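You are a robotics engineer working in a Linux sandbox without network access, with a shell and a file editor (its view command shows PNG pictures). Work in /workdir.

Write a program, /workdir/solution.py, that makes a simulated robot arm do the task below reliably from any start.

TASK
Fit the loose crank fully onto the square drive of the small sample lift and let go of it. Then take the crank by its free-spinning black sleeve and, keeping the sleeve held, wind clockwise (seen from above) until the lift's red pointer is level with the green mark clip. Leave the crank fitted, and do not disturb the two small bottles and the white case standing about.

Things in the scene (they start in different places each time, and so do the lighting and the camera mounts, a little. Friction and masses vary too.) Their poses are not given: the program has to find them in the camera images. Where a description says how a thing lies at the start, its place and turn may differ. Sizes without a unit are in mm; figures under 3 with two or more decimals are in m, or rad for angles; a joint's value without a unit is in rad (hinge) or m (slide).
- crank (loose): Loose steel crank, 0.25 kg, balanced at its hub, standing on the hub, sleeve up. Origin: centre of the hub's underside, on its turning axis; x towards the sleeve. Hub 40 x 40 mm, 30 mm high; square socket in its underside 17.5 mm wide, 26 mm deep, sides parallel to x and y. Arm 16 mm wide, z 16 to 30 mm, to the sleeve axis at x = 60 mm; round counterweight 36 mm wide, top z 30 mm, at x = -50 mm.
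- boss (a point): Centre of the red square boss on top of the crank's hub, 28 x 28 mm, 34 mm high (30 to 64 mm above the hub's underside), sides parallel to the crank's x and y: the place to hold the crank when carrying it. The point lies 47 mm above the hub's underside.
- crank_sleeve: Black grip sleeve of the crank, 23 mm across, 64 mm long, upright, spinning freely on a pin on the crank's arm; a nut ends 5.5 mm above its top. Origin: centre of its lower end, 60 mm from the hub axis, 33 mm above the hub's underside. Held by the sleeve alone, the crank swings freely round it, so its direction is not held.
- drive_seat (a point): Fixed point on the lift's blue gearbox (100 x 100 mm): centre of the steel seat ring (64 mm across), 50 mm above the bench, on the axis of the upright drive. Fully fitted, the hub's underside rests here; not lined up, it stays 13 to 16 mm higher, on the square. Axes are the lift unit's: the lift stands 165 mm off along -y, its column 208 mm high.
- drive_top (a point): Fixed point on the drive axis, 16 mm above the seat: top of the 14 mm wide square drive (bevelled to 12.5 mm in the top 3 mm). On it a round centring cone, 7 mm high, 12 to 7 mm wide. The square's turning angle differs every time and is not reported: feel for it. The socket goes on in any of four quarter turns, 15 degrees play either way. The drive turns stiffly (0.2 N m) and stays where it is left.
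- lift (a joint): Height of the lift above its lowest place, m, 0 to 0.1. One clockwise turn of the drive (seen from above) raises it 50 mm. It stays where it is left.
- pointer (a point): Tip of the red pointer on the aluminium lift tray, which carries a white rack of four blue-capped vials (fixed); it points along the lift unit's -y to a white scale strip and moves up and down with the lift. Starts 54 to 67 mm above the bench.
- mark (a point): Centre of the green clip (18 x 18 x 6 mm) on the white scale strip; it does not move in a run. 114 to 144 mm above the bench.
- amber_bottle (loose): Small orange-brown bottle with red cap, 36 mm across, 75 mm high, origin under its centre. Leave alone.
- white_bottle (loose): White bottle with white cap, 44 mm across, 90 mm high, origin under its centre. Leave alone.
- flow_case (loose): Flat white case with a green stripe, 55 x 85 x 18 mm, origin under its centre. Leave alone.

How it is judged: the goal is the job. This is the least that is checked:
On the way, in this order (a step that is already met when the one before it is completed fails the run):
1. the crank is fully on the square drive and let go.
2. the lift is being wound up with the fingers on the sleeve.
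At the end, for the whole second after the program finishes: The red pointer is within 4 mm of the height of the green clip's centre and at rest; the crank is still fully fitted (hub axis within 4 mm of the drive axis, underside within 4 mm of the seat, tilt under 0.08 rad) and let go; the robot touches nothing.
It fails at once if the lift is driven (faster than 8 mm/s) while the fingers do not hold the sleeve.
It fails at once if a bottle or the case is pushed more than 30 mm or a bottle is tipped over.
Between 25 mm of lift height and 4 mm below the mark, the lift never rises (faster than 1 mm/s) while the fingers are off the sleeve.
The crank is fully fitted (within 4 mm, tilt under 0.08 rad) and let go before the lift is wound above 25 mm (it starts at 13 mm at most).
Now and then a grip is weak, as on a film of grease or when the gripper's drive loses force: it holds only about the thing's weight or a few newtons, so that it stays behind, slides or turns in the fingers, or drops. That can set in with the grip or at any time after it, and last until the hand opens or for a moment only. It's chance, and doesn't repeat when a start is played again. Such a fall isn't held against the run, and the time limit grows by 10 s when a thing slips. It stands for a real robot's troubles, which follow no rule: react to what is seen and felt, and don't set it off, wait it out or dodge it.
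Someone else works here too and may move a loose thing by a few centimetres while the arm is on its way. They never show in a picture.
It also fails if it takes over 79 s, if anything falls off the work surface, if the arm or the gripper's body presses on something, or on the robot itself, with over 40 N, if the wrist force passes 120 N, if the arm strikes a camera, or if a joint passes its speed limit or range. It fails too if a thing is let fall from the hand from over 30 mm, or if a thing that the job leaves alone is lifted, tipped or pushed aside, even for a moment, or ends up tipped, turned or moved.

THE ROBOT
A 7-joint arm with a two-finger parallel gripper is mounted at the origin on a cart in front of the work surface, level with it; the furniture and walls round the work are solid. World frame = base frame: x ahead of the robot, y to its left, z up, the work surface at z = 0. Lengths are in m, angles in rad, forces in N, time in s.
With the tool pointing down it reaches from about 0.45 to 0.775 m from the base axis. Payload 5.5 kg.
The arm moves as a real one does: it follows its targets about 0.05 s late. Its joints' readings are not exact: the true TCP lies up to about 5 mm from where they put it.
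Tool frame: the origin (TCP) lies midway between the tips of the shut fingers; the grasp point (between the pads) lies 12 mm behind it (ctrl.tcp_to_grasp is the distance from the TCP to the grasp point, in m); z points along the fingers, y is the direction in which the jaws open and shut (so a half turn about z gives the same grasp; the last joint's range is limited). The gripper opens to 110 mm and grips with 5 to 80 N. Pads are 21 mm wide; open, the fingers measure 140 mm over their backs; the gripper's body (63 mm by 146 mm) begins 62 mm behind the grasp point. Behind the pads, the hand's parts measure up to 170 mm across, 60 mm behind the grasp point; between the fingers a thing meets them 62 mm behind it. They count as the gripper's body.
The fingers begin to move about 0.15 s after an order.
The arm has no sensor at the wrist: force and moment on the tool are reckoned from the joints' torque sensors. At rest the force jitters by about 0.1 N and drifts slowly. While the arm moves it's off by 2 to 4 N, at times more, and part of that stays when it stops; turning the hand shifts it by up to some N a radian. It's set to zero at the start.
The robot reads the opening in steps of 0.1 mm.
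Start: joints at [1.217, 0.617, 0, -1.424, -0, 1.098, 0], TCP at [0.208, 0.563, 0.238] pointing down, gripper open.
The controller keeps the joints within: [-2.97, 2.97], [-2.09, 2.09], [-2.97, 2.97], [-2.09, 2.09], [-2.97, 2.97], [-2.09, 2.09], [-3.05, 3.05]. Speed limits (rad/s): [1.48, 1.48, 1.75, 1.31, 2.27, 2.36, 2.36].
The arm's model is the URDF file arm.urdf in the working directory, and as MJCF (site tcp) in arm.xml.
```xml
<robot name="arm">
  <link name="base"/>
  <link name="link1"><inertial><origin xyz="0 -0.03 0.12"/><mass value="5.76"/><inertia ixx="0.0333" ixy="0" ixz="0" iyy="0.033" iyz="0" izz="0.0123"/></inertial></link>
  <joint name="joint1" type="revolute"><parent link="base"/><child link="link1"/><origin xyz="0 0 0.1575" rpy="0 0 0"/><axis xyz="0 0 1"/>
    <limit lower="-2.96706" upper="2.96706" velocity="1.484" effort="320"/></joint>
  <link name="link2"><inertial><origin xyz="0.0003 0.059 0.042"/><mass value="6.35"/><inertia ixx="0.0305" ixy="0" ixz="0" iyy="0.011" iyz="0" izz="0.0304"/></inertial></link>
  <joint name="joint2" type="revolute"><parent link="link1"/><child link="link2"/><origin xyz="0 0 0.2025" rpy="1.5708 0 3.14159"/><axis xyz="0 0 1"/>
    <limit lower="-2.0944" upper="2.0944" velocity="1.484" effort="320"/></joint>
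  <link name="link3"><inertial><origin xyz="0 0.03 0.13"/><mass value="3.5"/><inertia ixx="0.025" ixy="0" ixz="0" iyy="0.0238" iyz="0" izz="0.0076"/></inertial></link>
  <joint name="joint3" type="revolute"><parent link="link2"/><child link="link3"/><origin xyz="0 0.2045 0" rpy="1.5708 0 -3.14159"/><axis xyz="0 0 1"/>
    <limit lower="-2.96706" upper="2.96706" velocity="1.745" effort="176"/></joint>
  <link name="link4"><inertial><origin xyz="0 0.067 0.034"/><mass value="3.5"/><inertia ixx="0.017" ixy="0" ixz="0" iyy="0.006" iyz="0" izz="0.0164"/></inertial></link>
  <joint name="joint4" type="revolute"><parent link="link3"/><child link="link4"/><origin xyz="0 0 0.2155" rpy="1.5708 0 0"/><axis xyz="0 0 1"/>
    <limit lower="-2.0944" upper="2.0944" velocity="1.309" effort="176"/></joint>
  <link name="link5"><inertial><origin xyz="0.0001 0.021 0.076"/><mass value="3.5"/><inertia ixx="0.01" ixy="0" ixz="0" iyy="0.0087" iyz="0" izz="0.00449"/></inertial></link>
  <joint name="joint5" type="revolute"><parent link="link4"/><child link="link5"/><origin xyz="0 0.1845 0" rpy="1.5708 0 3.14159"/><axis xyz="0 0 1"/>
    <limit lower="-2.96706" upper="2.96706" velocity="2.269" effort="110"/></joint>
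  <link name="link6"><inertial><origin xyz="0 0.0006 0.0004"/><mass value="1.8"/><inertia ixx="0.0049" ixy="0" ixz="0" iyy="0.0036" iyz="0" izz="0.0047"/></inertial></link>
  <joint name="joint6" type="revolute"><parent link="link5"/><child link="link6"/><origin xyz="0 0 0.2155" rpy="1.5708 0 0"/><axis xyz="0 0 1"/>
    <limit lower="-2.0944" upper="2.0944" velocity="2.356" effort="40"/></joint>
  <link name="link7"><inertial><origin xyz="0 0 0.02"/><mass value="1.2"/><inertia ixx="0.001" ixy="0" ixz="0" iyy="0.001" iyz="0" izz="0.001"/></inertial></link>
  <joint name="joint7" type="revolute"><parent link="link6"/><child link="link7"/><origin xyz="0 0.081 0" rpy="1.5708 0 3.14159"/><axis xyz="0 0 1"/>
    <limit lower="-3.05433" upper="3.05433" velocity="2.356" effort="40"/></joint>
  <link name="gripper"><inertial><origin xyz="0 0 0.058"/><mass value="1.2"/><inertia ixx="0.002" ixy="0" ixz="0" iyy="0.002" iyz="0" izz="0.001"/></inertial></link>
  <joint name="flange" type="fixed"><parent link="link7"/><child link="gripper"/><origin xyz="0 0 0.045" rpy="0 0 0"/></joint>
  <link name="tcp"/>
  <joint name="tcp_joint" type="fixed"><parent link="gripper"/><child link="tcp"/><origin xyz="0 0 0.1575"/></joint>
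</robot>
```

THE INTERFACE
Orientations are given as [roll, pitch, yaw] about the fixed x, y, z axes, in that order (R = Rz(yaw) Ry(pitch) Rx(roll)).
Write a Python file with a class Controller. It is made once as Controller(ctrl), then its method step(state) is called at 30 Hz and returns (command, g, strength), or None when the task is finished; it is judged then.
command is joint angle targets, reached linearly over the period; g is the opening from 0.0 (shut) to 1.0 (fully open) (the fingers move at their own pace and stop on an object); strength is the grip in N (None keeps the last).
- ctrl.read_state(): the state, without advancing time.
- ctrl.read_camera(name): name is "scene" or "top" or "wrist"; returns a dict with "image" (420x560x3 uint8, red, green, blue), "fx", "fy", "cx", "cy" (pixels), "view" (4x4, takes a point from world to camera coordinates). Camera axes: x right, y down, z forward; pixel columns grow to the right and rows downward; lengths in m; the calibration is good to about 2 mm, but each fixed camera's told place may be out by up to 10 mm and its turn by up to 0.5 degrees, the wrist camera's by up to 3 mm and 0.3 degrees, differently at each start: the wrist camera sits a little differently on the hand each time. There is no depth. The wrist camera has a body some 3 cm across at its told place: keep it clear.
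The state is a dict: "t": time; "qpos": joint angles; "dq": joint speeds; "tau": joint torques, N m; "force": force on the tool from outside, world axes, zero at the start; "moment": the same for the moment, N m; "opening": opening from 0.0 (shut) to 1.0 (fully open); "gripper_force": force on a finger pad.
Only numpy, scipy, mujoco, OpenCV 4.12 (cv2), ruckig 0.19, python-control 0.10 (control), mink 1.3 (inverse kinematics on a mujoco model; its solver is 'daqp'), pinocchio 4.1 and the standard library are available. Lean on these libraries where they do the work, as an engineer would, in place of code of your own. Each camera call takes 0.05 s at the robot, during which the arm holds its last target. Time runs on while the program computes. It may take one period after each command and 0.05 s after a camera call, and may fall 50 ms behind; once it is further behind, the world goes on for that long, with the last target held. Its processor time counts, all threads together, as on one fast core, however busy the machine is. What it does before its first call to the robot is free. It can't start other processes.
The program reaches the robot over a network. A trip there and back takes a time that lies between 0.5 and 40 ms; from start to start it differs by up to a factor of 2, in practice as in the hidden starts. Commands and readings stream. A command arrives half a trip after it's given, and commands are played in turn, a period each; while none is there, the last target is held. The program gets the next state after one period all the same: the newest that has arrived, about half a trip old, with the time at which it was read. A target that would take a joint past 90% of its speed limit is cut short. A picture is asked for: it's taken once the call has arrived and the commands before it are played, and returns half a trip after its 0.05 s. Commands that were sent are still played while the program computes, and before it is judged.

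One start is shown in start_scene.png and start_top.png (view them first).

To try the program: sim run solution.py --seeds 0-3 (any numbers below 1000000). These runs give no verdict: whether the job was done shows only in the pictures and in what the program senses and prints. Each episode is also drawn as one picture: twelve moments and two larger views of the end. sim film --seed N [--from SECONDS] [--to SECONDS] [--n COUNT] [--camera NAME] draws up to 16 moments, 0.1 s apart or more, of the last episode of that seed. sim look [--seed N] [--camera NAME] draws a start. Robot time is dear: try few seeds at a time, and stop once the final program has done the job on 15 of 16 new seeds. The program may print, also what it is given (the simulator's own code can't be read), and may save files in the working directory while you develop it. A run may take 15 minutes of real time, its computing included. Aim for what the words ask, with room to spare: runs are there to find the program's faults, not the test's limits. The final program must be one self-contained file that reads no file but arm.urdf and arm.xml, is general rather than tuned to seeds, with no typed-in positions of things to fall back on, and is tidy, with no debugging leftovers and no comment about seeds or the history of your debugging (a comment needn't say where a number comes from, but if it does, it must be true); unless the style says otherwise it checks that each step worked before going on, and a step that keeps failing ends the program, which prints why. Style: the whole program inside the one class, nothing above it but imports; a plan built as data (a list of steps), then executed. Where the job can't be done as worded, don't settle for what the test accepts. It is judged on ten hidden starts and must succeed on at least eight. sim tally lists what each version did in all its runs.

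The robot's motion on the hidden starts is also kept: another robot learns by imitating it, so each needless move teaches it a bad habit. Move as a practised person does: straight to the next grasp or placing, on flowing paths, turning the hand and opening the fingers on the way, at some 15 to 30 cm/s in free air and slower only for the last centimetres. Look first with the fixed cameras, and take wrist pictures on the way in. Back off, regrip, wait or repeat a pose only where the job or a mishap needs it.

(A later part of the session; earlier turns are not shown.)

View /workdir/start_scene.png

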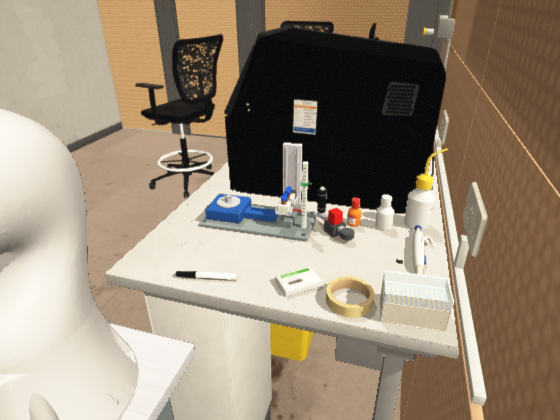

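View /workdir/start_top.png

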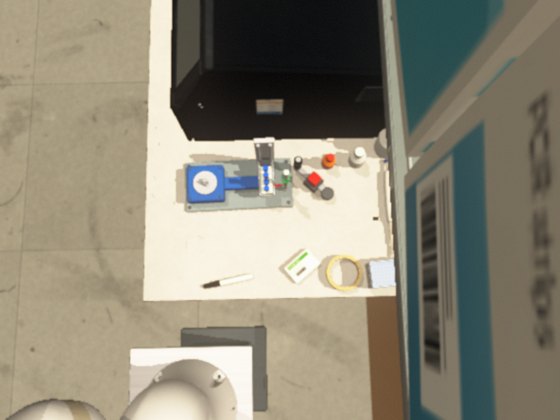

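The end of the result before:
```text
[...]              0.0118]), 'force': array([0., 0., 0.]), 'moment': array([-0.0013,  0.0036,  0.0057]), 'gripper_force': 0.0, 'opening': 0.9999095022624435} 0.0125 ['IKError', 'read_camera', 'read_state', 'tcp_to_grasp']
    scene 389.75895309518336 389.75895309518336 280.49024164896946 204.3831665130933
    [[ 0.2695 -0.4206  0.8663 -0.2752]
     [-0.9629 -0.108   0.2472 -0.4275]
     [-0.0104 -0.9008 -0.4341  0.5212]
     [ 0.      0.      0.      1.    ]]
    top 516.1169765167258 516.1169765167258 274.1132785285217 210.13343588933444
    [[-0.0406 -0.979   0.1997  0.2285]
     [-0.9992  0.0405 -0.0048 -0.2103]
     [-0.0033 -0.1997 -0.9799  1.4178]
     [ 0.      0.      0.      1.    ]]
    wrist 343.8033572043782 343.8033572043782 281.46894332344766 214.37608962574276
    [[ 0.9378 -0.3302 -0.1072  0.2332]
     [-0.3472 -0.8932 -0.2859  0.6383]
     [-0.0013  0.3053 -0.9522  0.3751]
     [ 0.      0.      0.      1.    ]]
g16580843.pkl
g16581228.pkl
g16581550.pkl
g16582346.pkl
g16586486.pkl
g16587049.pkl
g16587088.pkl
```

```bash
cd /workdir; ls d; python -c "
import pickle,glob,cv2,numpy as np
fs=sorted(glob.glob('d/g*.pkl'))
T=[];S=[]
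for f in fs[:8]:
    d=pickle.load(open(f,'rb'))
    T.append(cv2.resize(d['top']['image'][110:310,150:410],None,fx=2,fy=2,interpolation=cv2.INTER_CUBIC))
    S.append(cv2.resize(d['scene']['image'][120:320,180:440],None,fx=2,fy=2,interpolation=cv2.INTER_CUBIC))
while len(T)<9:T.append(T[0]*0);S.append(T[0]*0)
for n,L in(('t',T),('s',S)):
    cv2.imwrite(f'd/{n}.png',np.vstack([np.hstack(L[i:i+3]) for i in (0,3,6)])[...,::-1])
cv2.imwrite('d/w.png',d['wrist']['image'][...,::-1])
"
```

View /workdir/d/t.png

View /workdir/d/s.png

View /workdir/d/w.png

```text
g16580843.pkl
g16581228.pkl
g16581550.pkl
g16582346.pkl
g16586486.pkl
g16587049.pkl
g16587088.pkl
g16588321.pkl
```

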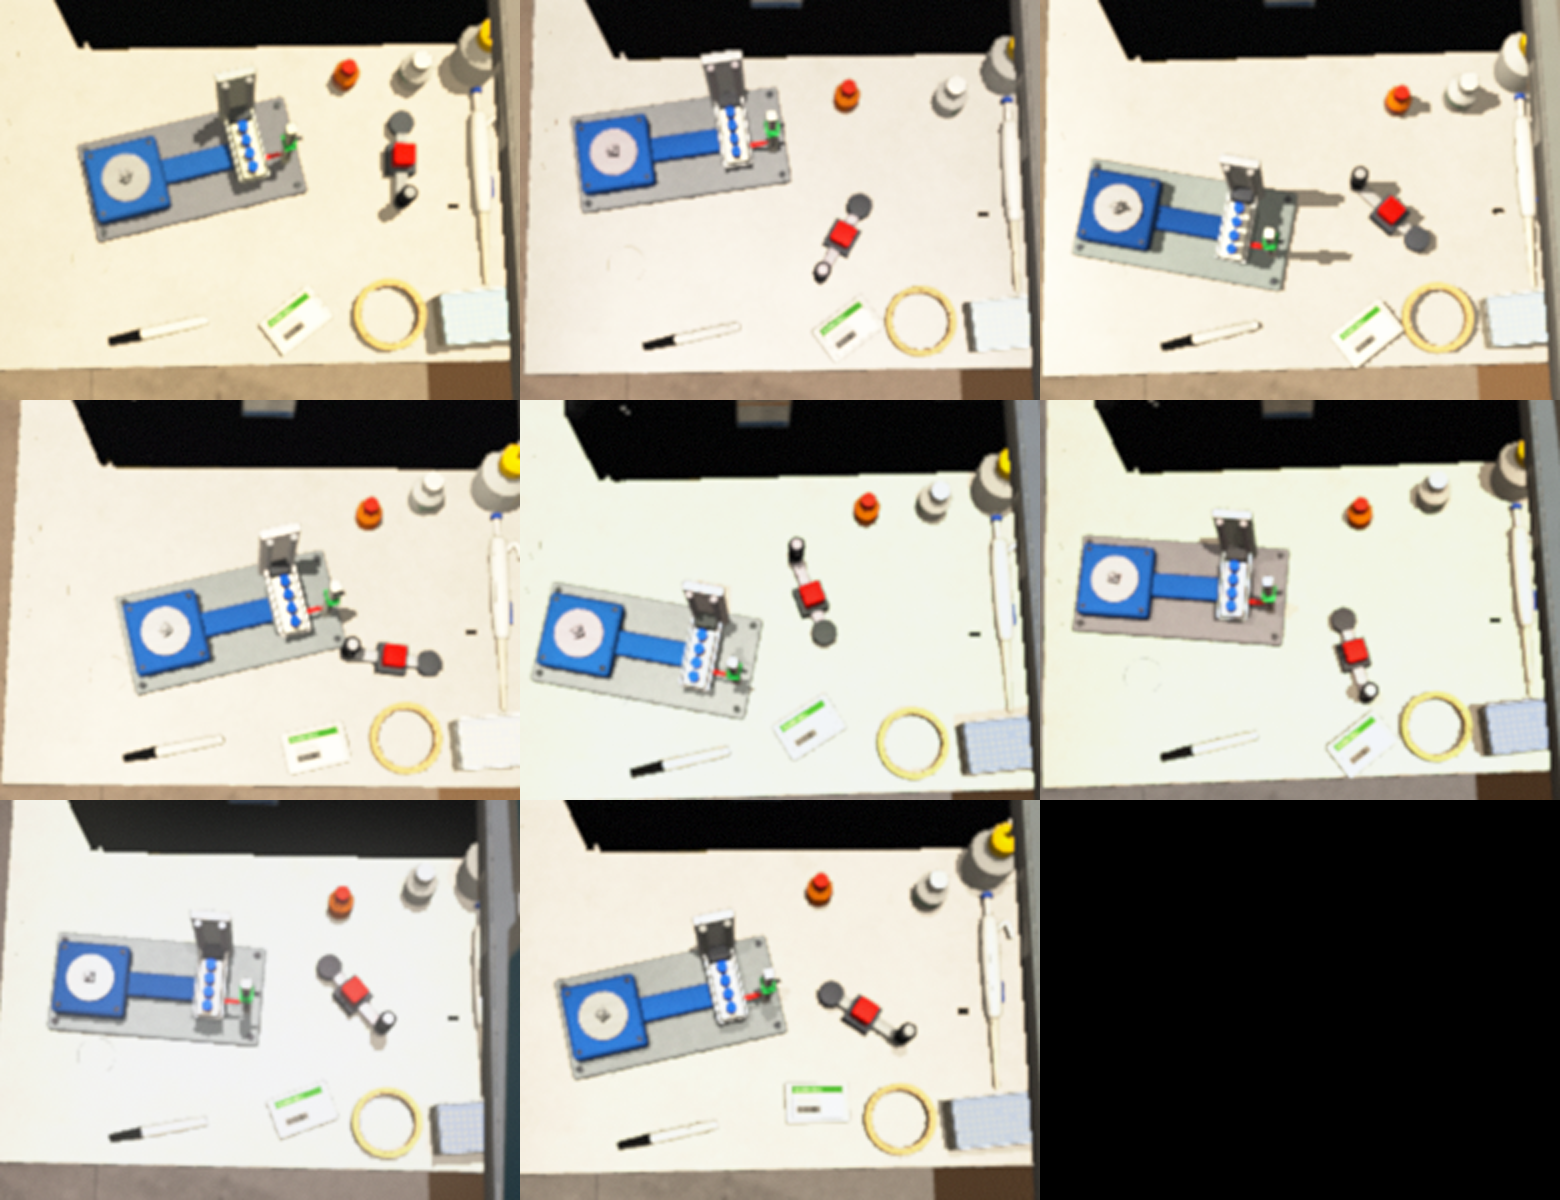

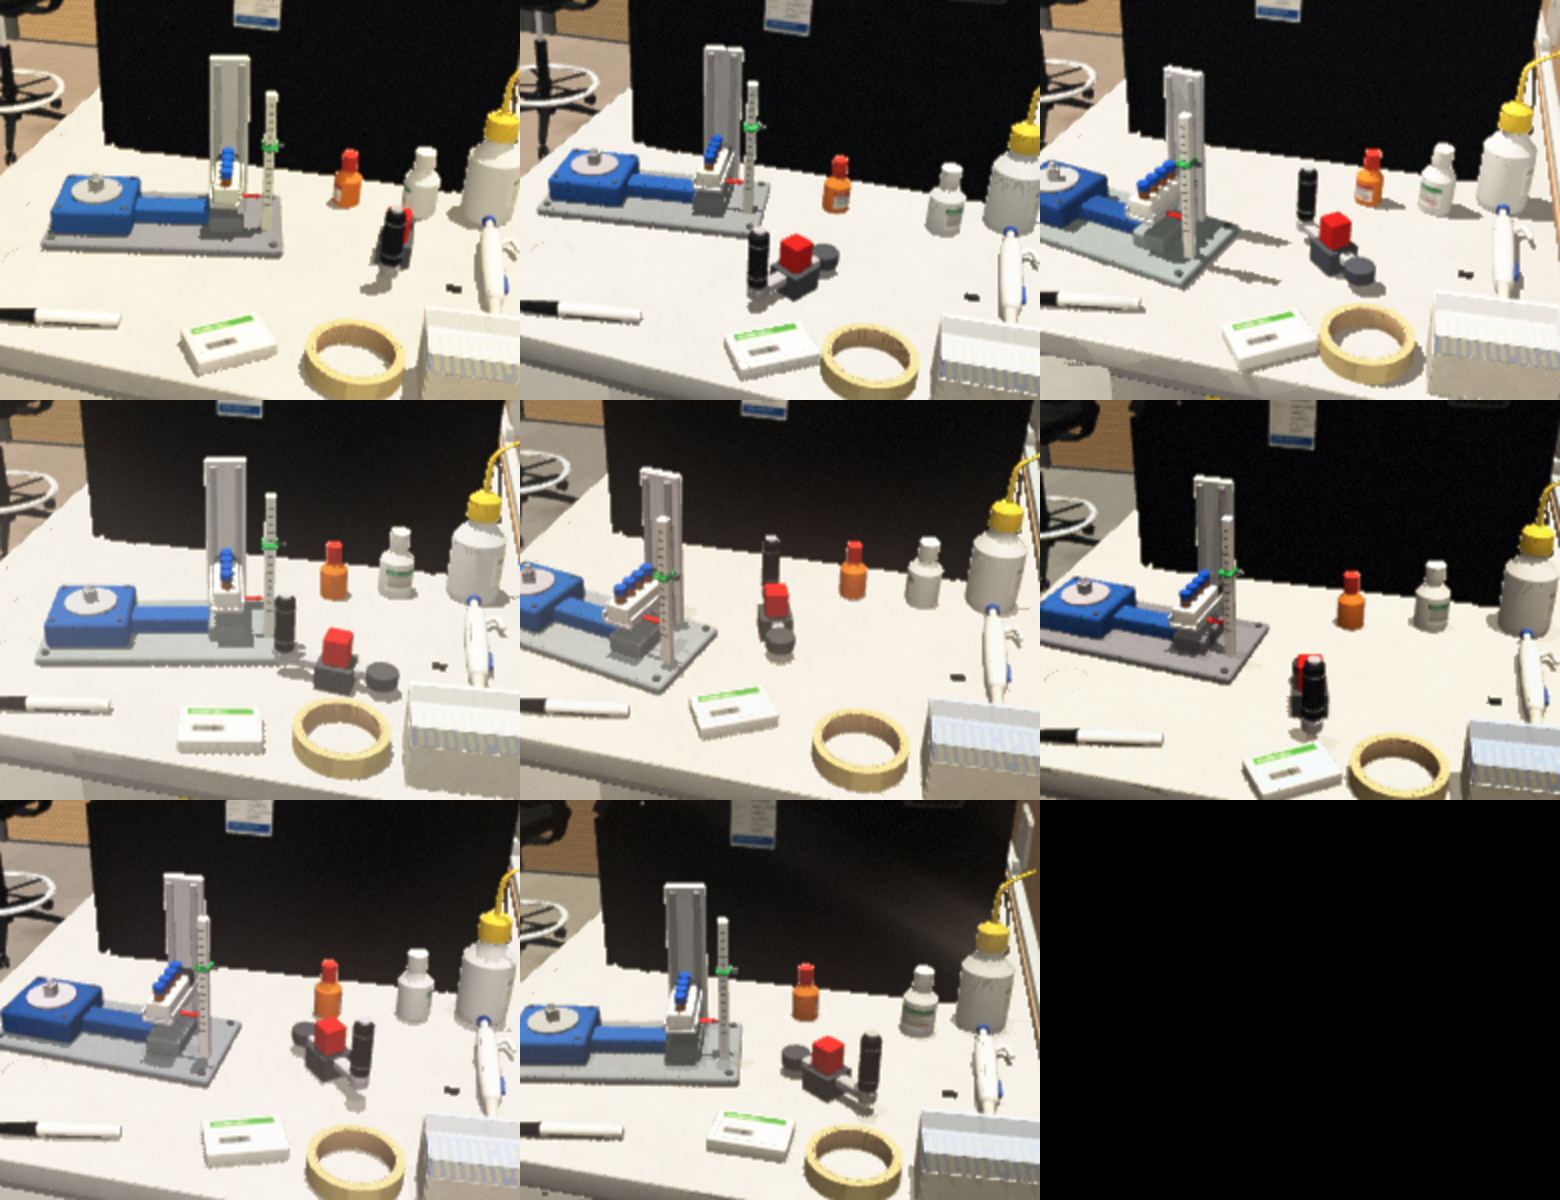

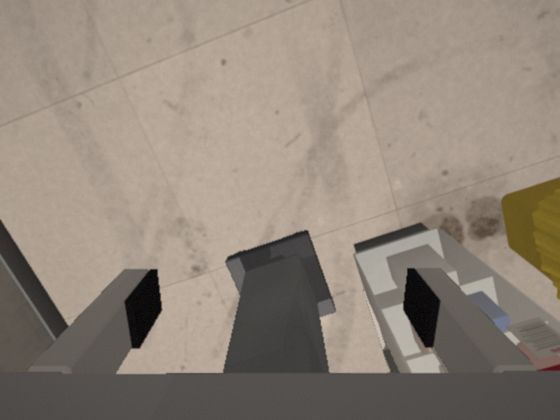

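```bash
cd /workdir; cat > u.py <<'E'
import pickle,glob,cv2,numpy as np
np.set_printoptions(precision=4,suppress=True,linewidth=150)
def ray(c,u,v):
    T=np.linalg.inv(c['view']); d=T[:3,:3]@np.array([(u-c['cx'])/c['fx'],(v-c['cy'])/c['fy'],1]); return T[:3,3],d/np.linalg.norm(d)
def onz(c,u,v,z):
    o,d=ray(c,u,v); return o+d*(z-o[2])/d[2]
def proj(c,P):
    P=np.atleast_2d(P); p=P@c['view'][:3,:3].T+c['view'][:3,3]
    return np.c_[p[:,0]/p[:,2]*c['fx']+c['cx'],p[:,1]/p[:,2]*c['fy']+c['cy']]
def tri(L):
    A=np.zeros((3,3));b=np.zeros(3)
    for c,u,v in L:
        o,d=ray(c,u,v);M=np.eye(3)-np.outer(d,d);A+=M;b+=M@o
    return np.linalg.solve(A,b)
def ortho(c,z,x0,x1,y0,y1,res):
    xs=np.arange(x1,x0,-res);ys=np.arange(y1,y0,-res)
    X,Y=np.meshgrid(xs,ys,indexing='ij');uv=proj(c,np.c_[X.ravel(),Y.ravel(),np.full(X.size,z)]).astype(np.float32).reshape(*X.shape,2)
    return cv2.remap(c['image'],uv,None,cv2.INTER_CUBIC)
E
python -c "
from u import *
fs=sorted(glob.glob('d/g*.pkl'))
d=pickle.load(open(fs[3],'rb'))
im=ortho(d['top'],0,0.2,0.9,-0.7,0.2,0.001).copy()
for x in np.arange(.2,.9,.1): cv2.line(im,(0,int((.9-x)*1000)),(900,int((.9-x)*1000)),(255,0,255));cv2.putText(im,'%.1f'%x,(0,int((.9-x)*1000)),0,.5,(255,0,0))
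for y in np.arange(-.7,.2,.1): cv2.line(im,(int((.2-y)*1000),0),(int((.2-y)*1000),700),(255,0,255));cv2.putText(im,'%.1f'%y,(int((.2-y)*1000),690),0,.5,(255,0,0))
cv2.imwrite('d/o.png',im[...,::-1])
import mujoco
m=mujoco.MjModel.from_xml_path('arm.xml');D=mujoco.MjData(m);D.qpos[:]=d['st']['qpos'];mujoco.mj_kinematics(m,D)
T=np.eye(4);T[:3,:3]=D.site_xmat[0].reshape(3,3);T[:3,3]=D.site_xpos[0];print(T);print(np.linalg.inv(T)@np.linalg.inv(d['wrist']['view']))
"
```

View /workdir/d/o.png

```text
[[-0.3465 -0.9381  0.0005  0.2079]
 [-0.9381  0.3465  0.0015  0.5629]
 [-0.0016  0.     -1.      0.2375]
 [ 0.      0.      0.      1.    ]]
[[ 0.0007  0.9518  0.3069 -0.0797]
 [-1.      0.0003  0.0015  0.0024]
 [ 0.0013 -0.3069  0.9518 -0.1374]
 [ 0.      0.      0.      1.    ]]
```

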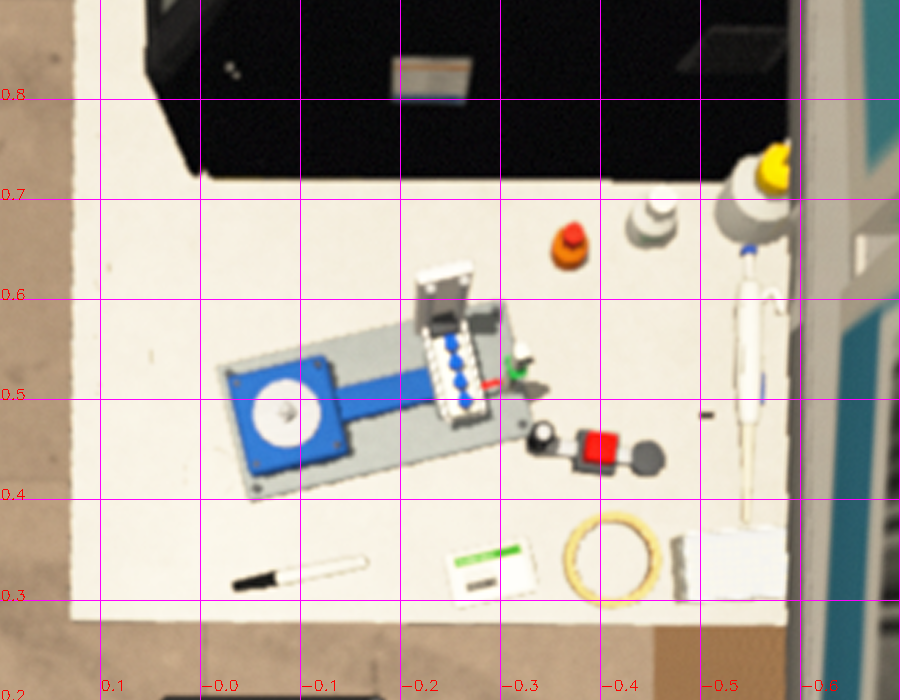

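```bash
cd /workdir; cat > det0.py <<'E'
from u import *
def masks(im):
    r,g,b=[im[...,i].astype(np.float32) for i in range(3)]
    return dict(red=(r>90)&(g<.4*r)&(b<.4*r), blue=(b>70)&(r<.5*b)&(g<.8*b), green=(g>70)&(r<.65*g)&(b<.75*g))
def blobs(m,k=5):
    n,l,s,c=cv2.connectedComponentsWithStats(m.astype(np.uint8))
    return [(s[i,4],c[i]) for i in 1+np.argsort(-s[1:,4])[:k]]
def rough(c):
    M=masks(c['image'])
    bl=cv2.morphologyEx(M['blue'].astype(np.uint8),cv2.MORPH_CLOSE,cv2.getStructuringElement(2,(31,31)))
    dt=cv2.distanceTransform(bl,cv2.DIST_L2,5); dt[:,395:]=0
    v,u=np.unravel_index(dt.argmax(),dt.shape)
    g=onz(c,u,v,.046)
    b=onz(c,*blobs(M['red'])[0][1],.06)
    return g,b
if __name__=='__main__':
  for f in sorted(glob.glob('d/g*.pkl')):
    d=pickle.load(open(f,'rb'));g,b=rough(d['top']);print(g,np.hypot(*g[:2]),b,[(a,onz(d['top'],*p,.07)) for a,p in blobs(masks(d['top']['image'])['red'],3)[1:]])
E
python det0.py
cat > fly.py <<'E'
import numpy as np, pickle, time, mujoco, cv2
from scipy.spatial.transform import Rotation as Rot
exec(open('/workdir/u.py').read()); exec(open('/workdir/det0.py').read().split('if __name__')[0].replace('from u import *',''))
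class Controller:
    def __init__(s, ctrl):
        s.c=ctrl; s.m=mujoco.MjModel.from_xml_path('arm.xml'); s.d=mujoco.MjData(s.m)
        s.st=ctrl.read_state(); s.q=s.st['qpos'].copy(); s.g=s.run(); s.op=1.; s.log=[]; s.pics=[]
    def ik(s,p,yaw):
        R=Rot.from_euler('xyz',[np.pi,0,yaw]).as_matrix(); q=s.q.copy()
        for i in range(5):
            s.d.qpos[:]=q; mujoco.mj_kinematics(s.m,s.d); mujoco.mj_comPos(s.m,s.d)
            J=np.zeros((6,7)); mujoco.mj_jacSite(s.m,s.d,J[:3],J[3:],0); J[:,2]=0
            e=np.r_[p-s.d.site_xpos[0],Rot.from_matrix(R@s.d.site_xmat[0].reshape(3,3).T).as_rotvec()]
            q+=np.linalg.pinv(J)@e
        return q
    def go(s,p,T,shots=()):
        a=s.p.copy(); n=int(T*30)
        for i in range(1,n+1):
            u=i/n; s.p=a+(np.array(p)-a)*u*u*(3-2*u); s.q=s.ik(s.p[:3],s.p[3]); yield
            if i in [int(x*n) for x in shots]: s.shot()
    def shot(s,n='wrist'):
        t0=s.c.read_state(); c=s.c.read_camera(n); c['st']=s.c.read_state(); c['st0']=t0; c['p']=s.p.copy(); c['q']=s.q.copy(); c['n']=n; s.pics.append(c)
    def run(s):
        s.p=np.array([.2079,.5629,.2375,np.arctan2(-.9381,-.3465)])
        s.shot('top'); s.shot('scene'); g,b=rough(s.pics[0])
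        yield from s.go([g[0]-.03,.2,.24,-np.pi],2)
        for P in ([g[0]-.04,g[1],.15],[g[0]-.04,g[1],.10],[g[0]-.04,g[1],.24],[g[0]-.04,g[1]-.1,.24],[g[0]-.04,g[1]-.2,.24],[g[0]-.04,g[1]-.3,.24],[b[0]-.02,b[1],.24]):
            yield from s.go(P+[-np.pi],1.2 if P[2]!=.15 else 2,(.5,))
            for i in range(6): yield
            s.shot()
        s.op=0
        for i in range(40): yield
        s.shot()
        pickle.dump((s.pics,s.log),open('d/f%d.pkl'%(g[0]*1e4),'wb'))
    def step(s,st):
        s.log.append((st,s.q.copy(),s.op))
        try: next(s.g)
        except StopIteration: return None
        return s.q,s.op,30
E
sim run fly.py --seeds 0-1; ls d pics
```

```text
[ 0.512  -0.0592  0.046 ] 0.5154392357708861 [ 0.534  -0.4168  0.06  ] [(np.int32(54), array([ 0.6505, -0.3477,  0.07  ])), (np.int32(5), array([ 0.5348, -0.245 ,  0.07  ]))]
[ 0.5675 -0.0204  0.046 ] 0.5679079757931835 [0.0343 0.4735 0.06  ] [(np.int32(115), array([ 0.448 , -0.3133,  0.07  ])), (np.int32(52), array([ 0.646 , -0.3252,  0.07  ]))]
[0.4985 0.012  0.046 ] 0.49865942741770075 [0.0537 0.4879 0.06  ] [(np.int32(128), array([ 0.4829, -0.3479,  0.07  ])), (np.int32(49), array([ 0.6433, -0.3689,  0.07  ]))]
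[ 0.4792 -0.1051  0.046 ] 0.49056366860951295 [ 0.4433 -0.3912  0.06  ] [(np.int32(107), array([0.0518, 0.4683, 0.07  ])), (np.int32(51), array([ 0.6427, -0.3637,  0.07  ]))]
[0.4775 0.0136 0.046 ] 0.47769104189042544 [ 0.5213 -0.2782  0.06  ] [(np.int32(50), array([ 0.6411, -0.3575,  0.07  ])), (np.int32(6), array([ 0.422 , -0.1522,  0.07  ]))]
[0.5459 0.0162 0.046 ] 0.5461276830924762 [0.0547 0.4772 0.06  ] [(np.int32(117), array([ 0.4318, -0.3004,  0.07  ])), (np.int32(48), array([ 0.6295, -0.3188,  0.07  ]))]
[ 0.5186 -0.0075  0.046 ] 0.5186441034370058 [ 0.5087 -0.3651  0.06  ] [(np.int32(28), array([ 0.6402, -0.3467,  0.07  ])), (np.int32(1), array([ 0.4883, -0.194 ,  0.07  ]))]
[ 0.4759 -0.0235  0.046 ] 0.4765133367581565 [ 0.4784 -0.3617  0.06  ] [(np.int32(55), array([ 0.6496, -0.3068,  0.07  ])), (np.int32(12), array([ 0.4969, -0.2155,  0.07  ]))]
seed 0: ran (16.34 s)
  peaks (forces smoothed over 0.04 s; joint_speed as a share of its limit): {'wrist_N': 7.56, 'joint_speed': 0.43}
seed 1: ran (16.35 s)
  peaks (forces smoothed over 0.04 s; joint_speed as a share of its limit): {'wrist_N': 6.56, 'joint_speed': 0.44}
seed 0 drawn, picture: /workdir/pics/film_10_0.png
seed 1 drawn, picture: /workdir/pics/film_10_1.png
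2 run
d:
f4791.pkl
f5120.pkl
g16580843.pkl
g16581228.pkl
g16581550.pkl
g16582346.pkl
g16586486.pkl
g16587049.pkl
g16587088.pkl
g16588321.pkl
o.png
s.png
t.png
w.png

pics:
film_10_0.png
film_10_1.png
look_1.png
look_2.png
look_3.png
```

```bash
cd /workdir; python -c "
from u import *
for k in ('4791','5120'):
    P,L=pickle.load(open(f'd/f{k}.pkl','rb'))
    I=[c['image'] for c in P[2:]]
    I=[I[i] for i in (1,3,5,7,8,9,11,13,14)]
    cv2.imwrite(f'd/w{k}.png',np.vstack([np.hstack(I[i:i+3]) for i in (0,3,6)])[...,::-1])
    for c in P: print(c['n'],c['st0']['t'],c['st']['t'],c['p'])
"
```

View /workdir/d/w4791.png

View /workdir/d/w5120.png

View /workdir/pics/film_10_0.png

```text
top 0.0 0.0583 [ 0.2079  0.5629  0.2375 -1.9246]
scene 0.0583 0.1167 [ 0.2079  0.5629  0.2375 -1.9246]
wrist 3.1167 3.1833 [ 0.4442  0.0474  0.195  -3.1416]
wrist 4.3833 4.45 [ 0.4392 -0.1051  0.15   -3.1416]
wrist 5.05 5.1167 [ 0.4392 -0.1051  0.125  -3.1416]
wrist 5.9167 5.9833 [ 0.4392 -0.1051  0.1    -3.1416]
wrist 6.5833 6.6417 [ 0.4392 -0.1051  0.17   -3.1416]
wrist 7.4417 7.5083 [ 0.4392 -0.1051  0.24   -3.1416]
wrist 8.1083 8.175 [ 0.4392 -0.1551  0.24   -3.1416]
wrist 8.975 9.0417 [ 0.4392 -0.2051  0.24   -3.1416]
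wrist 9.6417 9.7083 [ 0.4392 -0.2551  0.24   -3.1416]
wrist 10.5083 10.575 [ 0.4392 -0.3051  0.24   -3.1416]
wrist 11.175 11.2417 [ 0.4392 -0.3551  0.24   -3.1416]
wrist 12.0417 12.1083 [ 0.4392 -0.4051  0.24   -3.1416]
wrist 12.7083 12.7667 [ 0.4312 -0.3981  0.24   -3.1416]
wrist 13.5667 13.6333 [ 0.4233 -0.3912  0.24   -3.1416]
wrist 14.9667 15.0333 [ 0.4233 -0.3912  0.24   -3.1416]
top 0.0 0.0583 [ 0.2079  0.5629  0.2375 -1.9246]
scene 0.0583 0.1167 [ 0.2079  0.5629  0.2375 -1.9246]
wrist 3.1167 3.1833 [ 0.477   0.0704  0.195  -3.1416]
wrist 4.3833 4.45 [ 0.472  -0.0592  0.15   -3.1416]
wrist 5.05 5.1167 [ 0.472  -0.0592  0.125  -3.1416]
wrist 5.9167 5.9833 [ 0.472  -0.0592  0.1    -3.1416]
wrist 6.5833 6.65 [ 0.472  -0.0592  0.17   -3.1416]
wrist 7.45 7.5167 [ 0.472  -0.0592  0.24   -3.1416]
wrist 8.1167 8.1833 [ 0.472  -0.1092  0.24   -3.1416]
wrist 8.9833 9.05 [ 0.472  -0.1592  0.24   -3.1416]
wrist 9.65 9.7167 [ 0.472  -0.2092  0.24   -3.1416]
wrist 10.5167 10.5833 [ 0.472  -0.2592  0.24   -3.1416]
wrist 11.1833 11.25 [ 0.472  -0.3092  0.24   -3.1416]
wrist 12.05 12.1167 [ 0.472  -0.3592  0.24   -3.1416]
wrist 12.7167 12.7833 [ 0.4929 -0.3881  0.24   -3.1416]
wrist 13.5833 13.65 [ 0.5138 -0.4169  0.24   -3.1416]
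wrist 14.9833 15.05 [ 0.5138 -0.4169  0.24   -3.1416]
```

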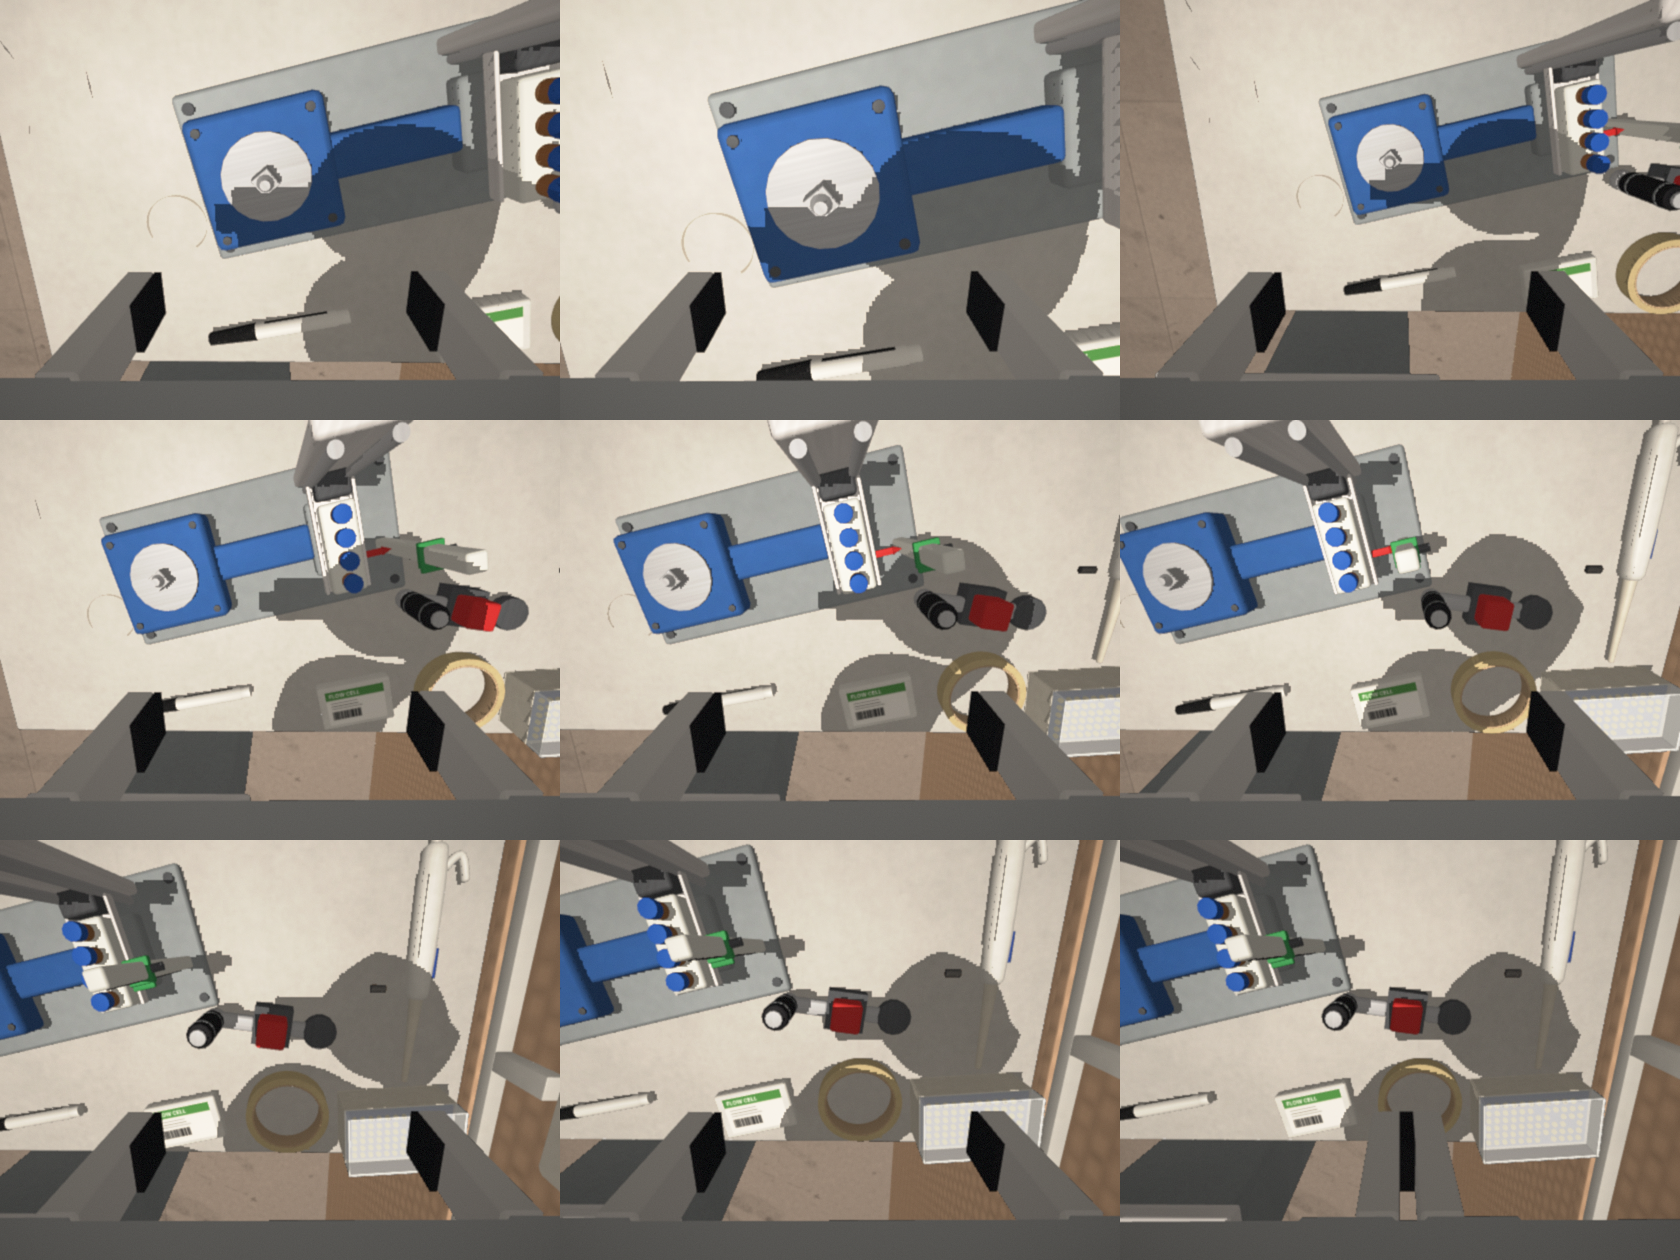

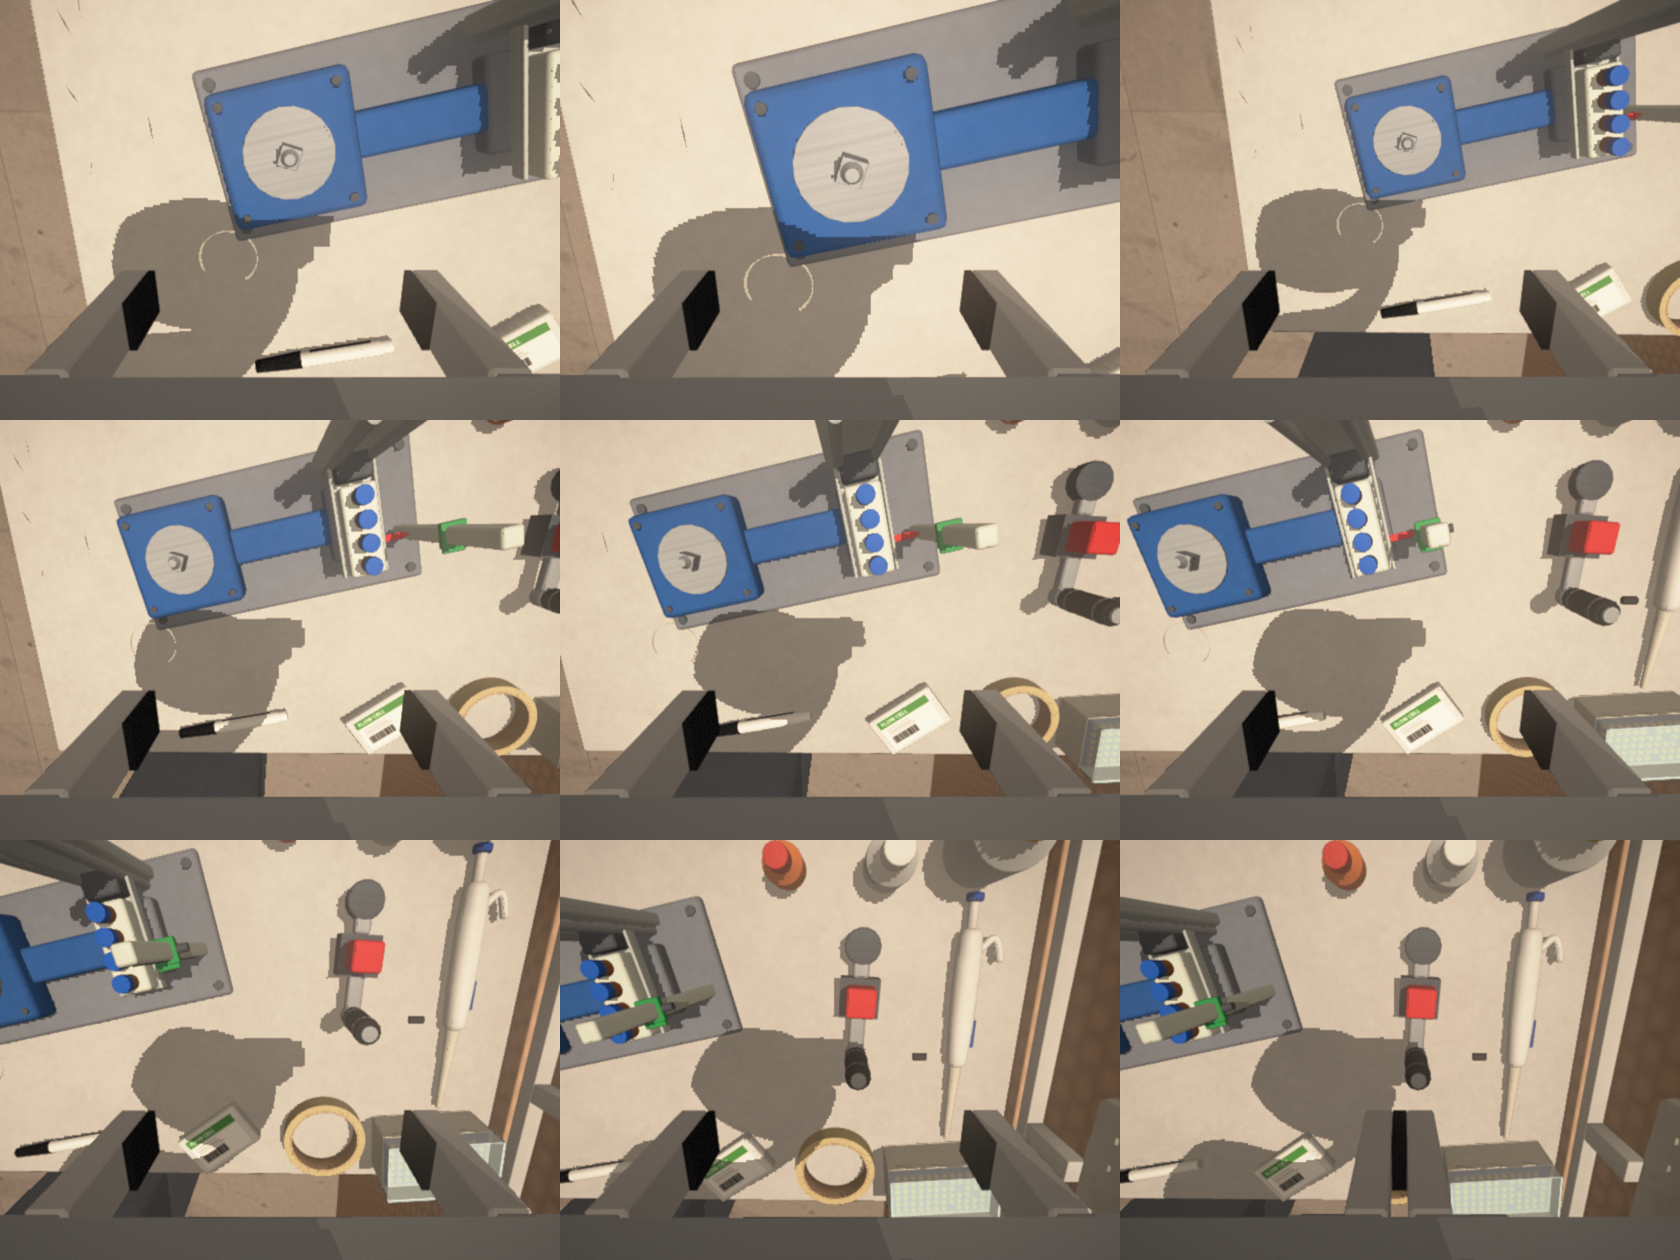

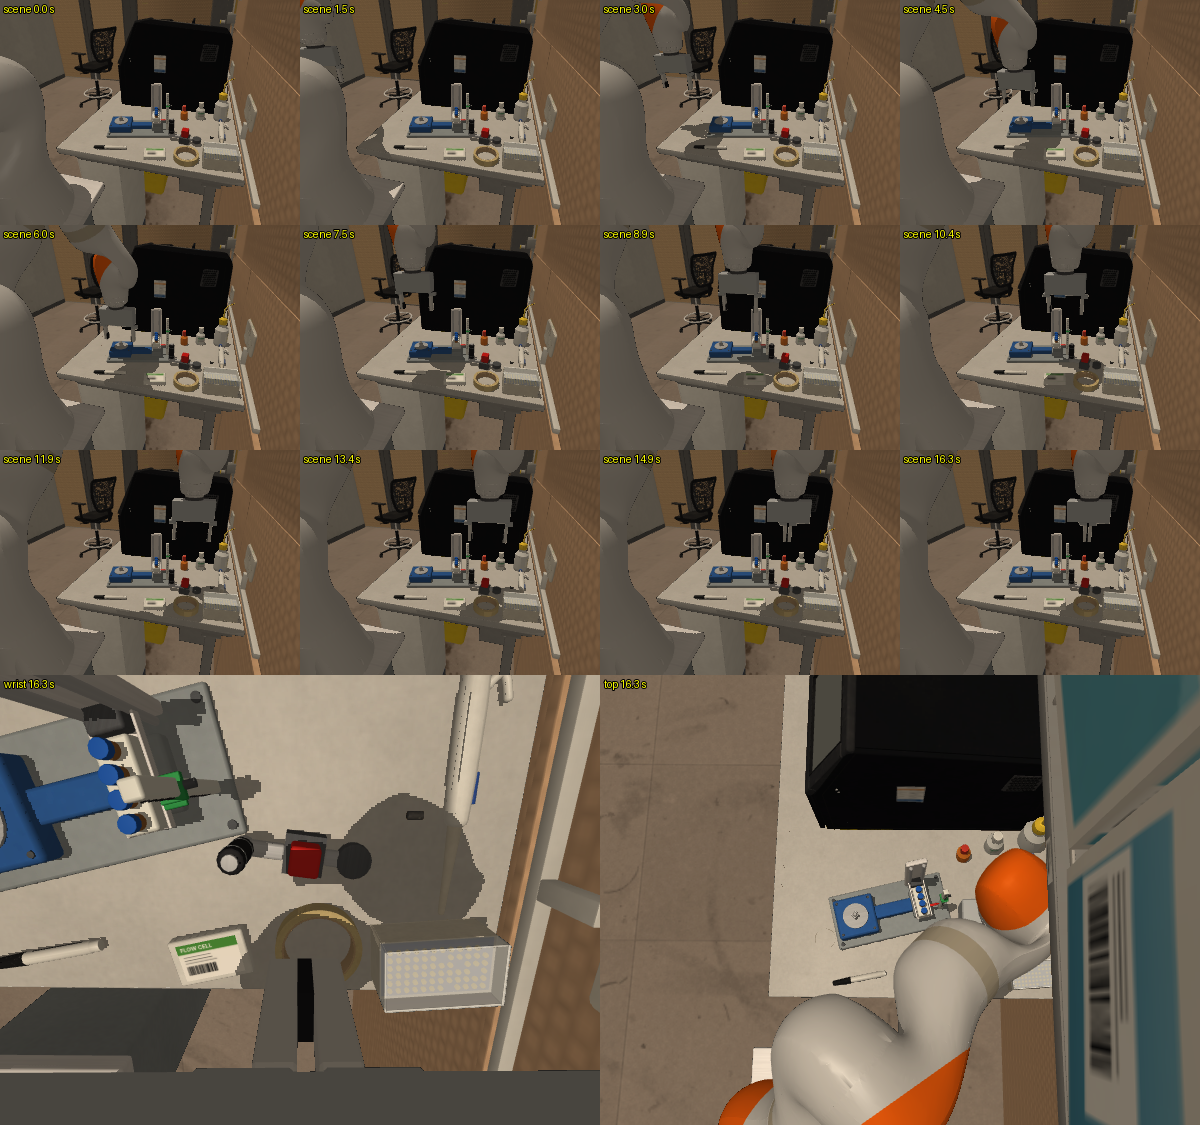

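```bash
cd /workdir; python -c "
from det0 import *
I=[]
for f in sorted(glob.glob('d/g*.pkl')):
    c=pickle.load(open(f,'rb'))['scene'];im=c['image']
    m=masks(im)['green'];m[230:]=0;m[:150]=0;m[:,345:]=0;m[:,:250]=0
    u,v=blobs(m)[0][1].astype(int)
    I.append(cv2.resize(im[v-12:v+44,u-30:u+12],None,fx=9,fy=9,interpolation=0))
cv2.imwrite('d/z.png',np.vstack([np.hstack(I[:4]),np.hstack(I[4:])])[...,::-1])
P,L=pickle.load(open('d/f4791.pkl','rb'));P2,L=pickle.load(open('d/f5120.pkl','rb'))
Z=lambda c,u,v:cv2.resize(c['image'][v:v+130,u:u+190],None,fx=4,fy=4,interpolation=0)
cv2.imwrite('d/z2.png',np.vstack([np.hstack([Z(P[9],310,70),Z(P[11],170,70)]),np.hstack([Z(P2[9],320,50),Z(P2[11],190,50)])])[...,::-1])
"
```

View /workdir/d/z.png

View /workdir/d/z2.png

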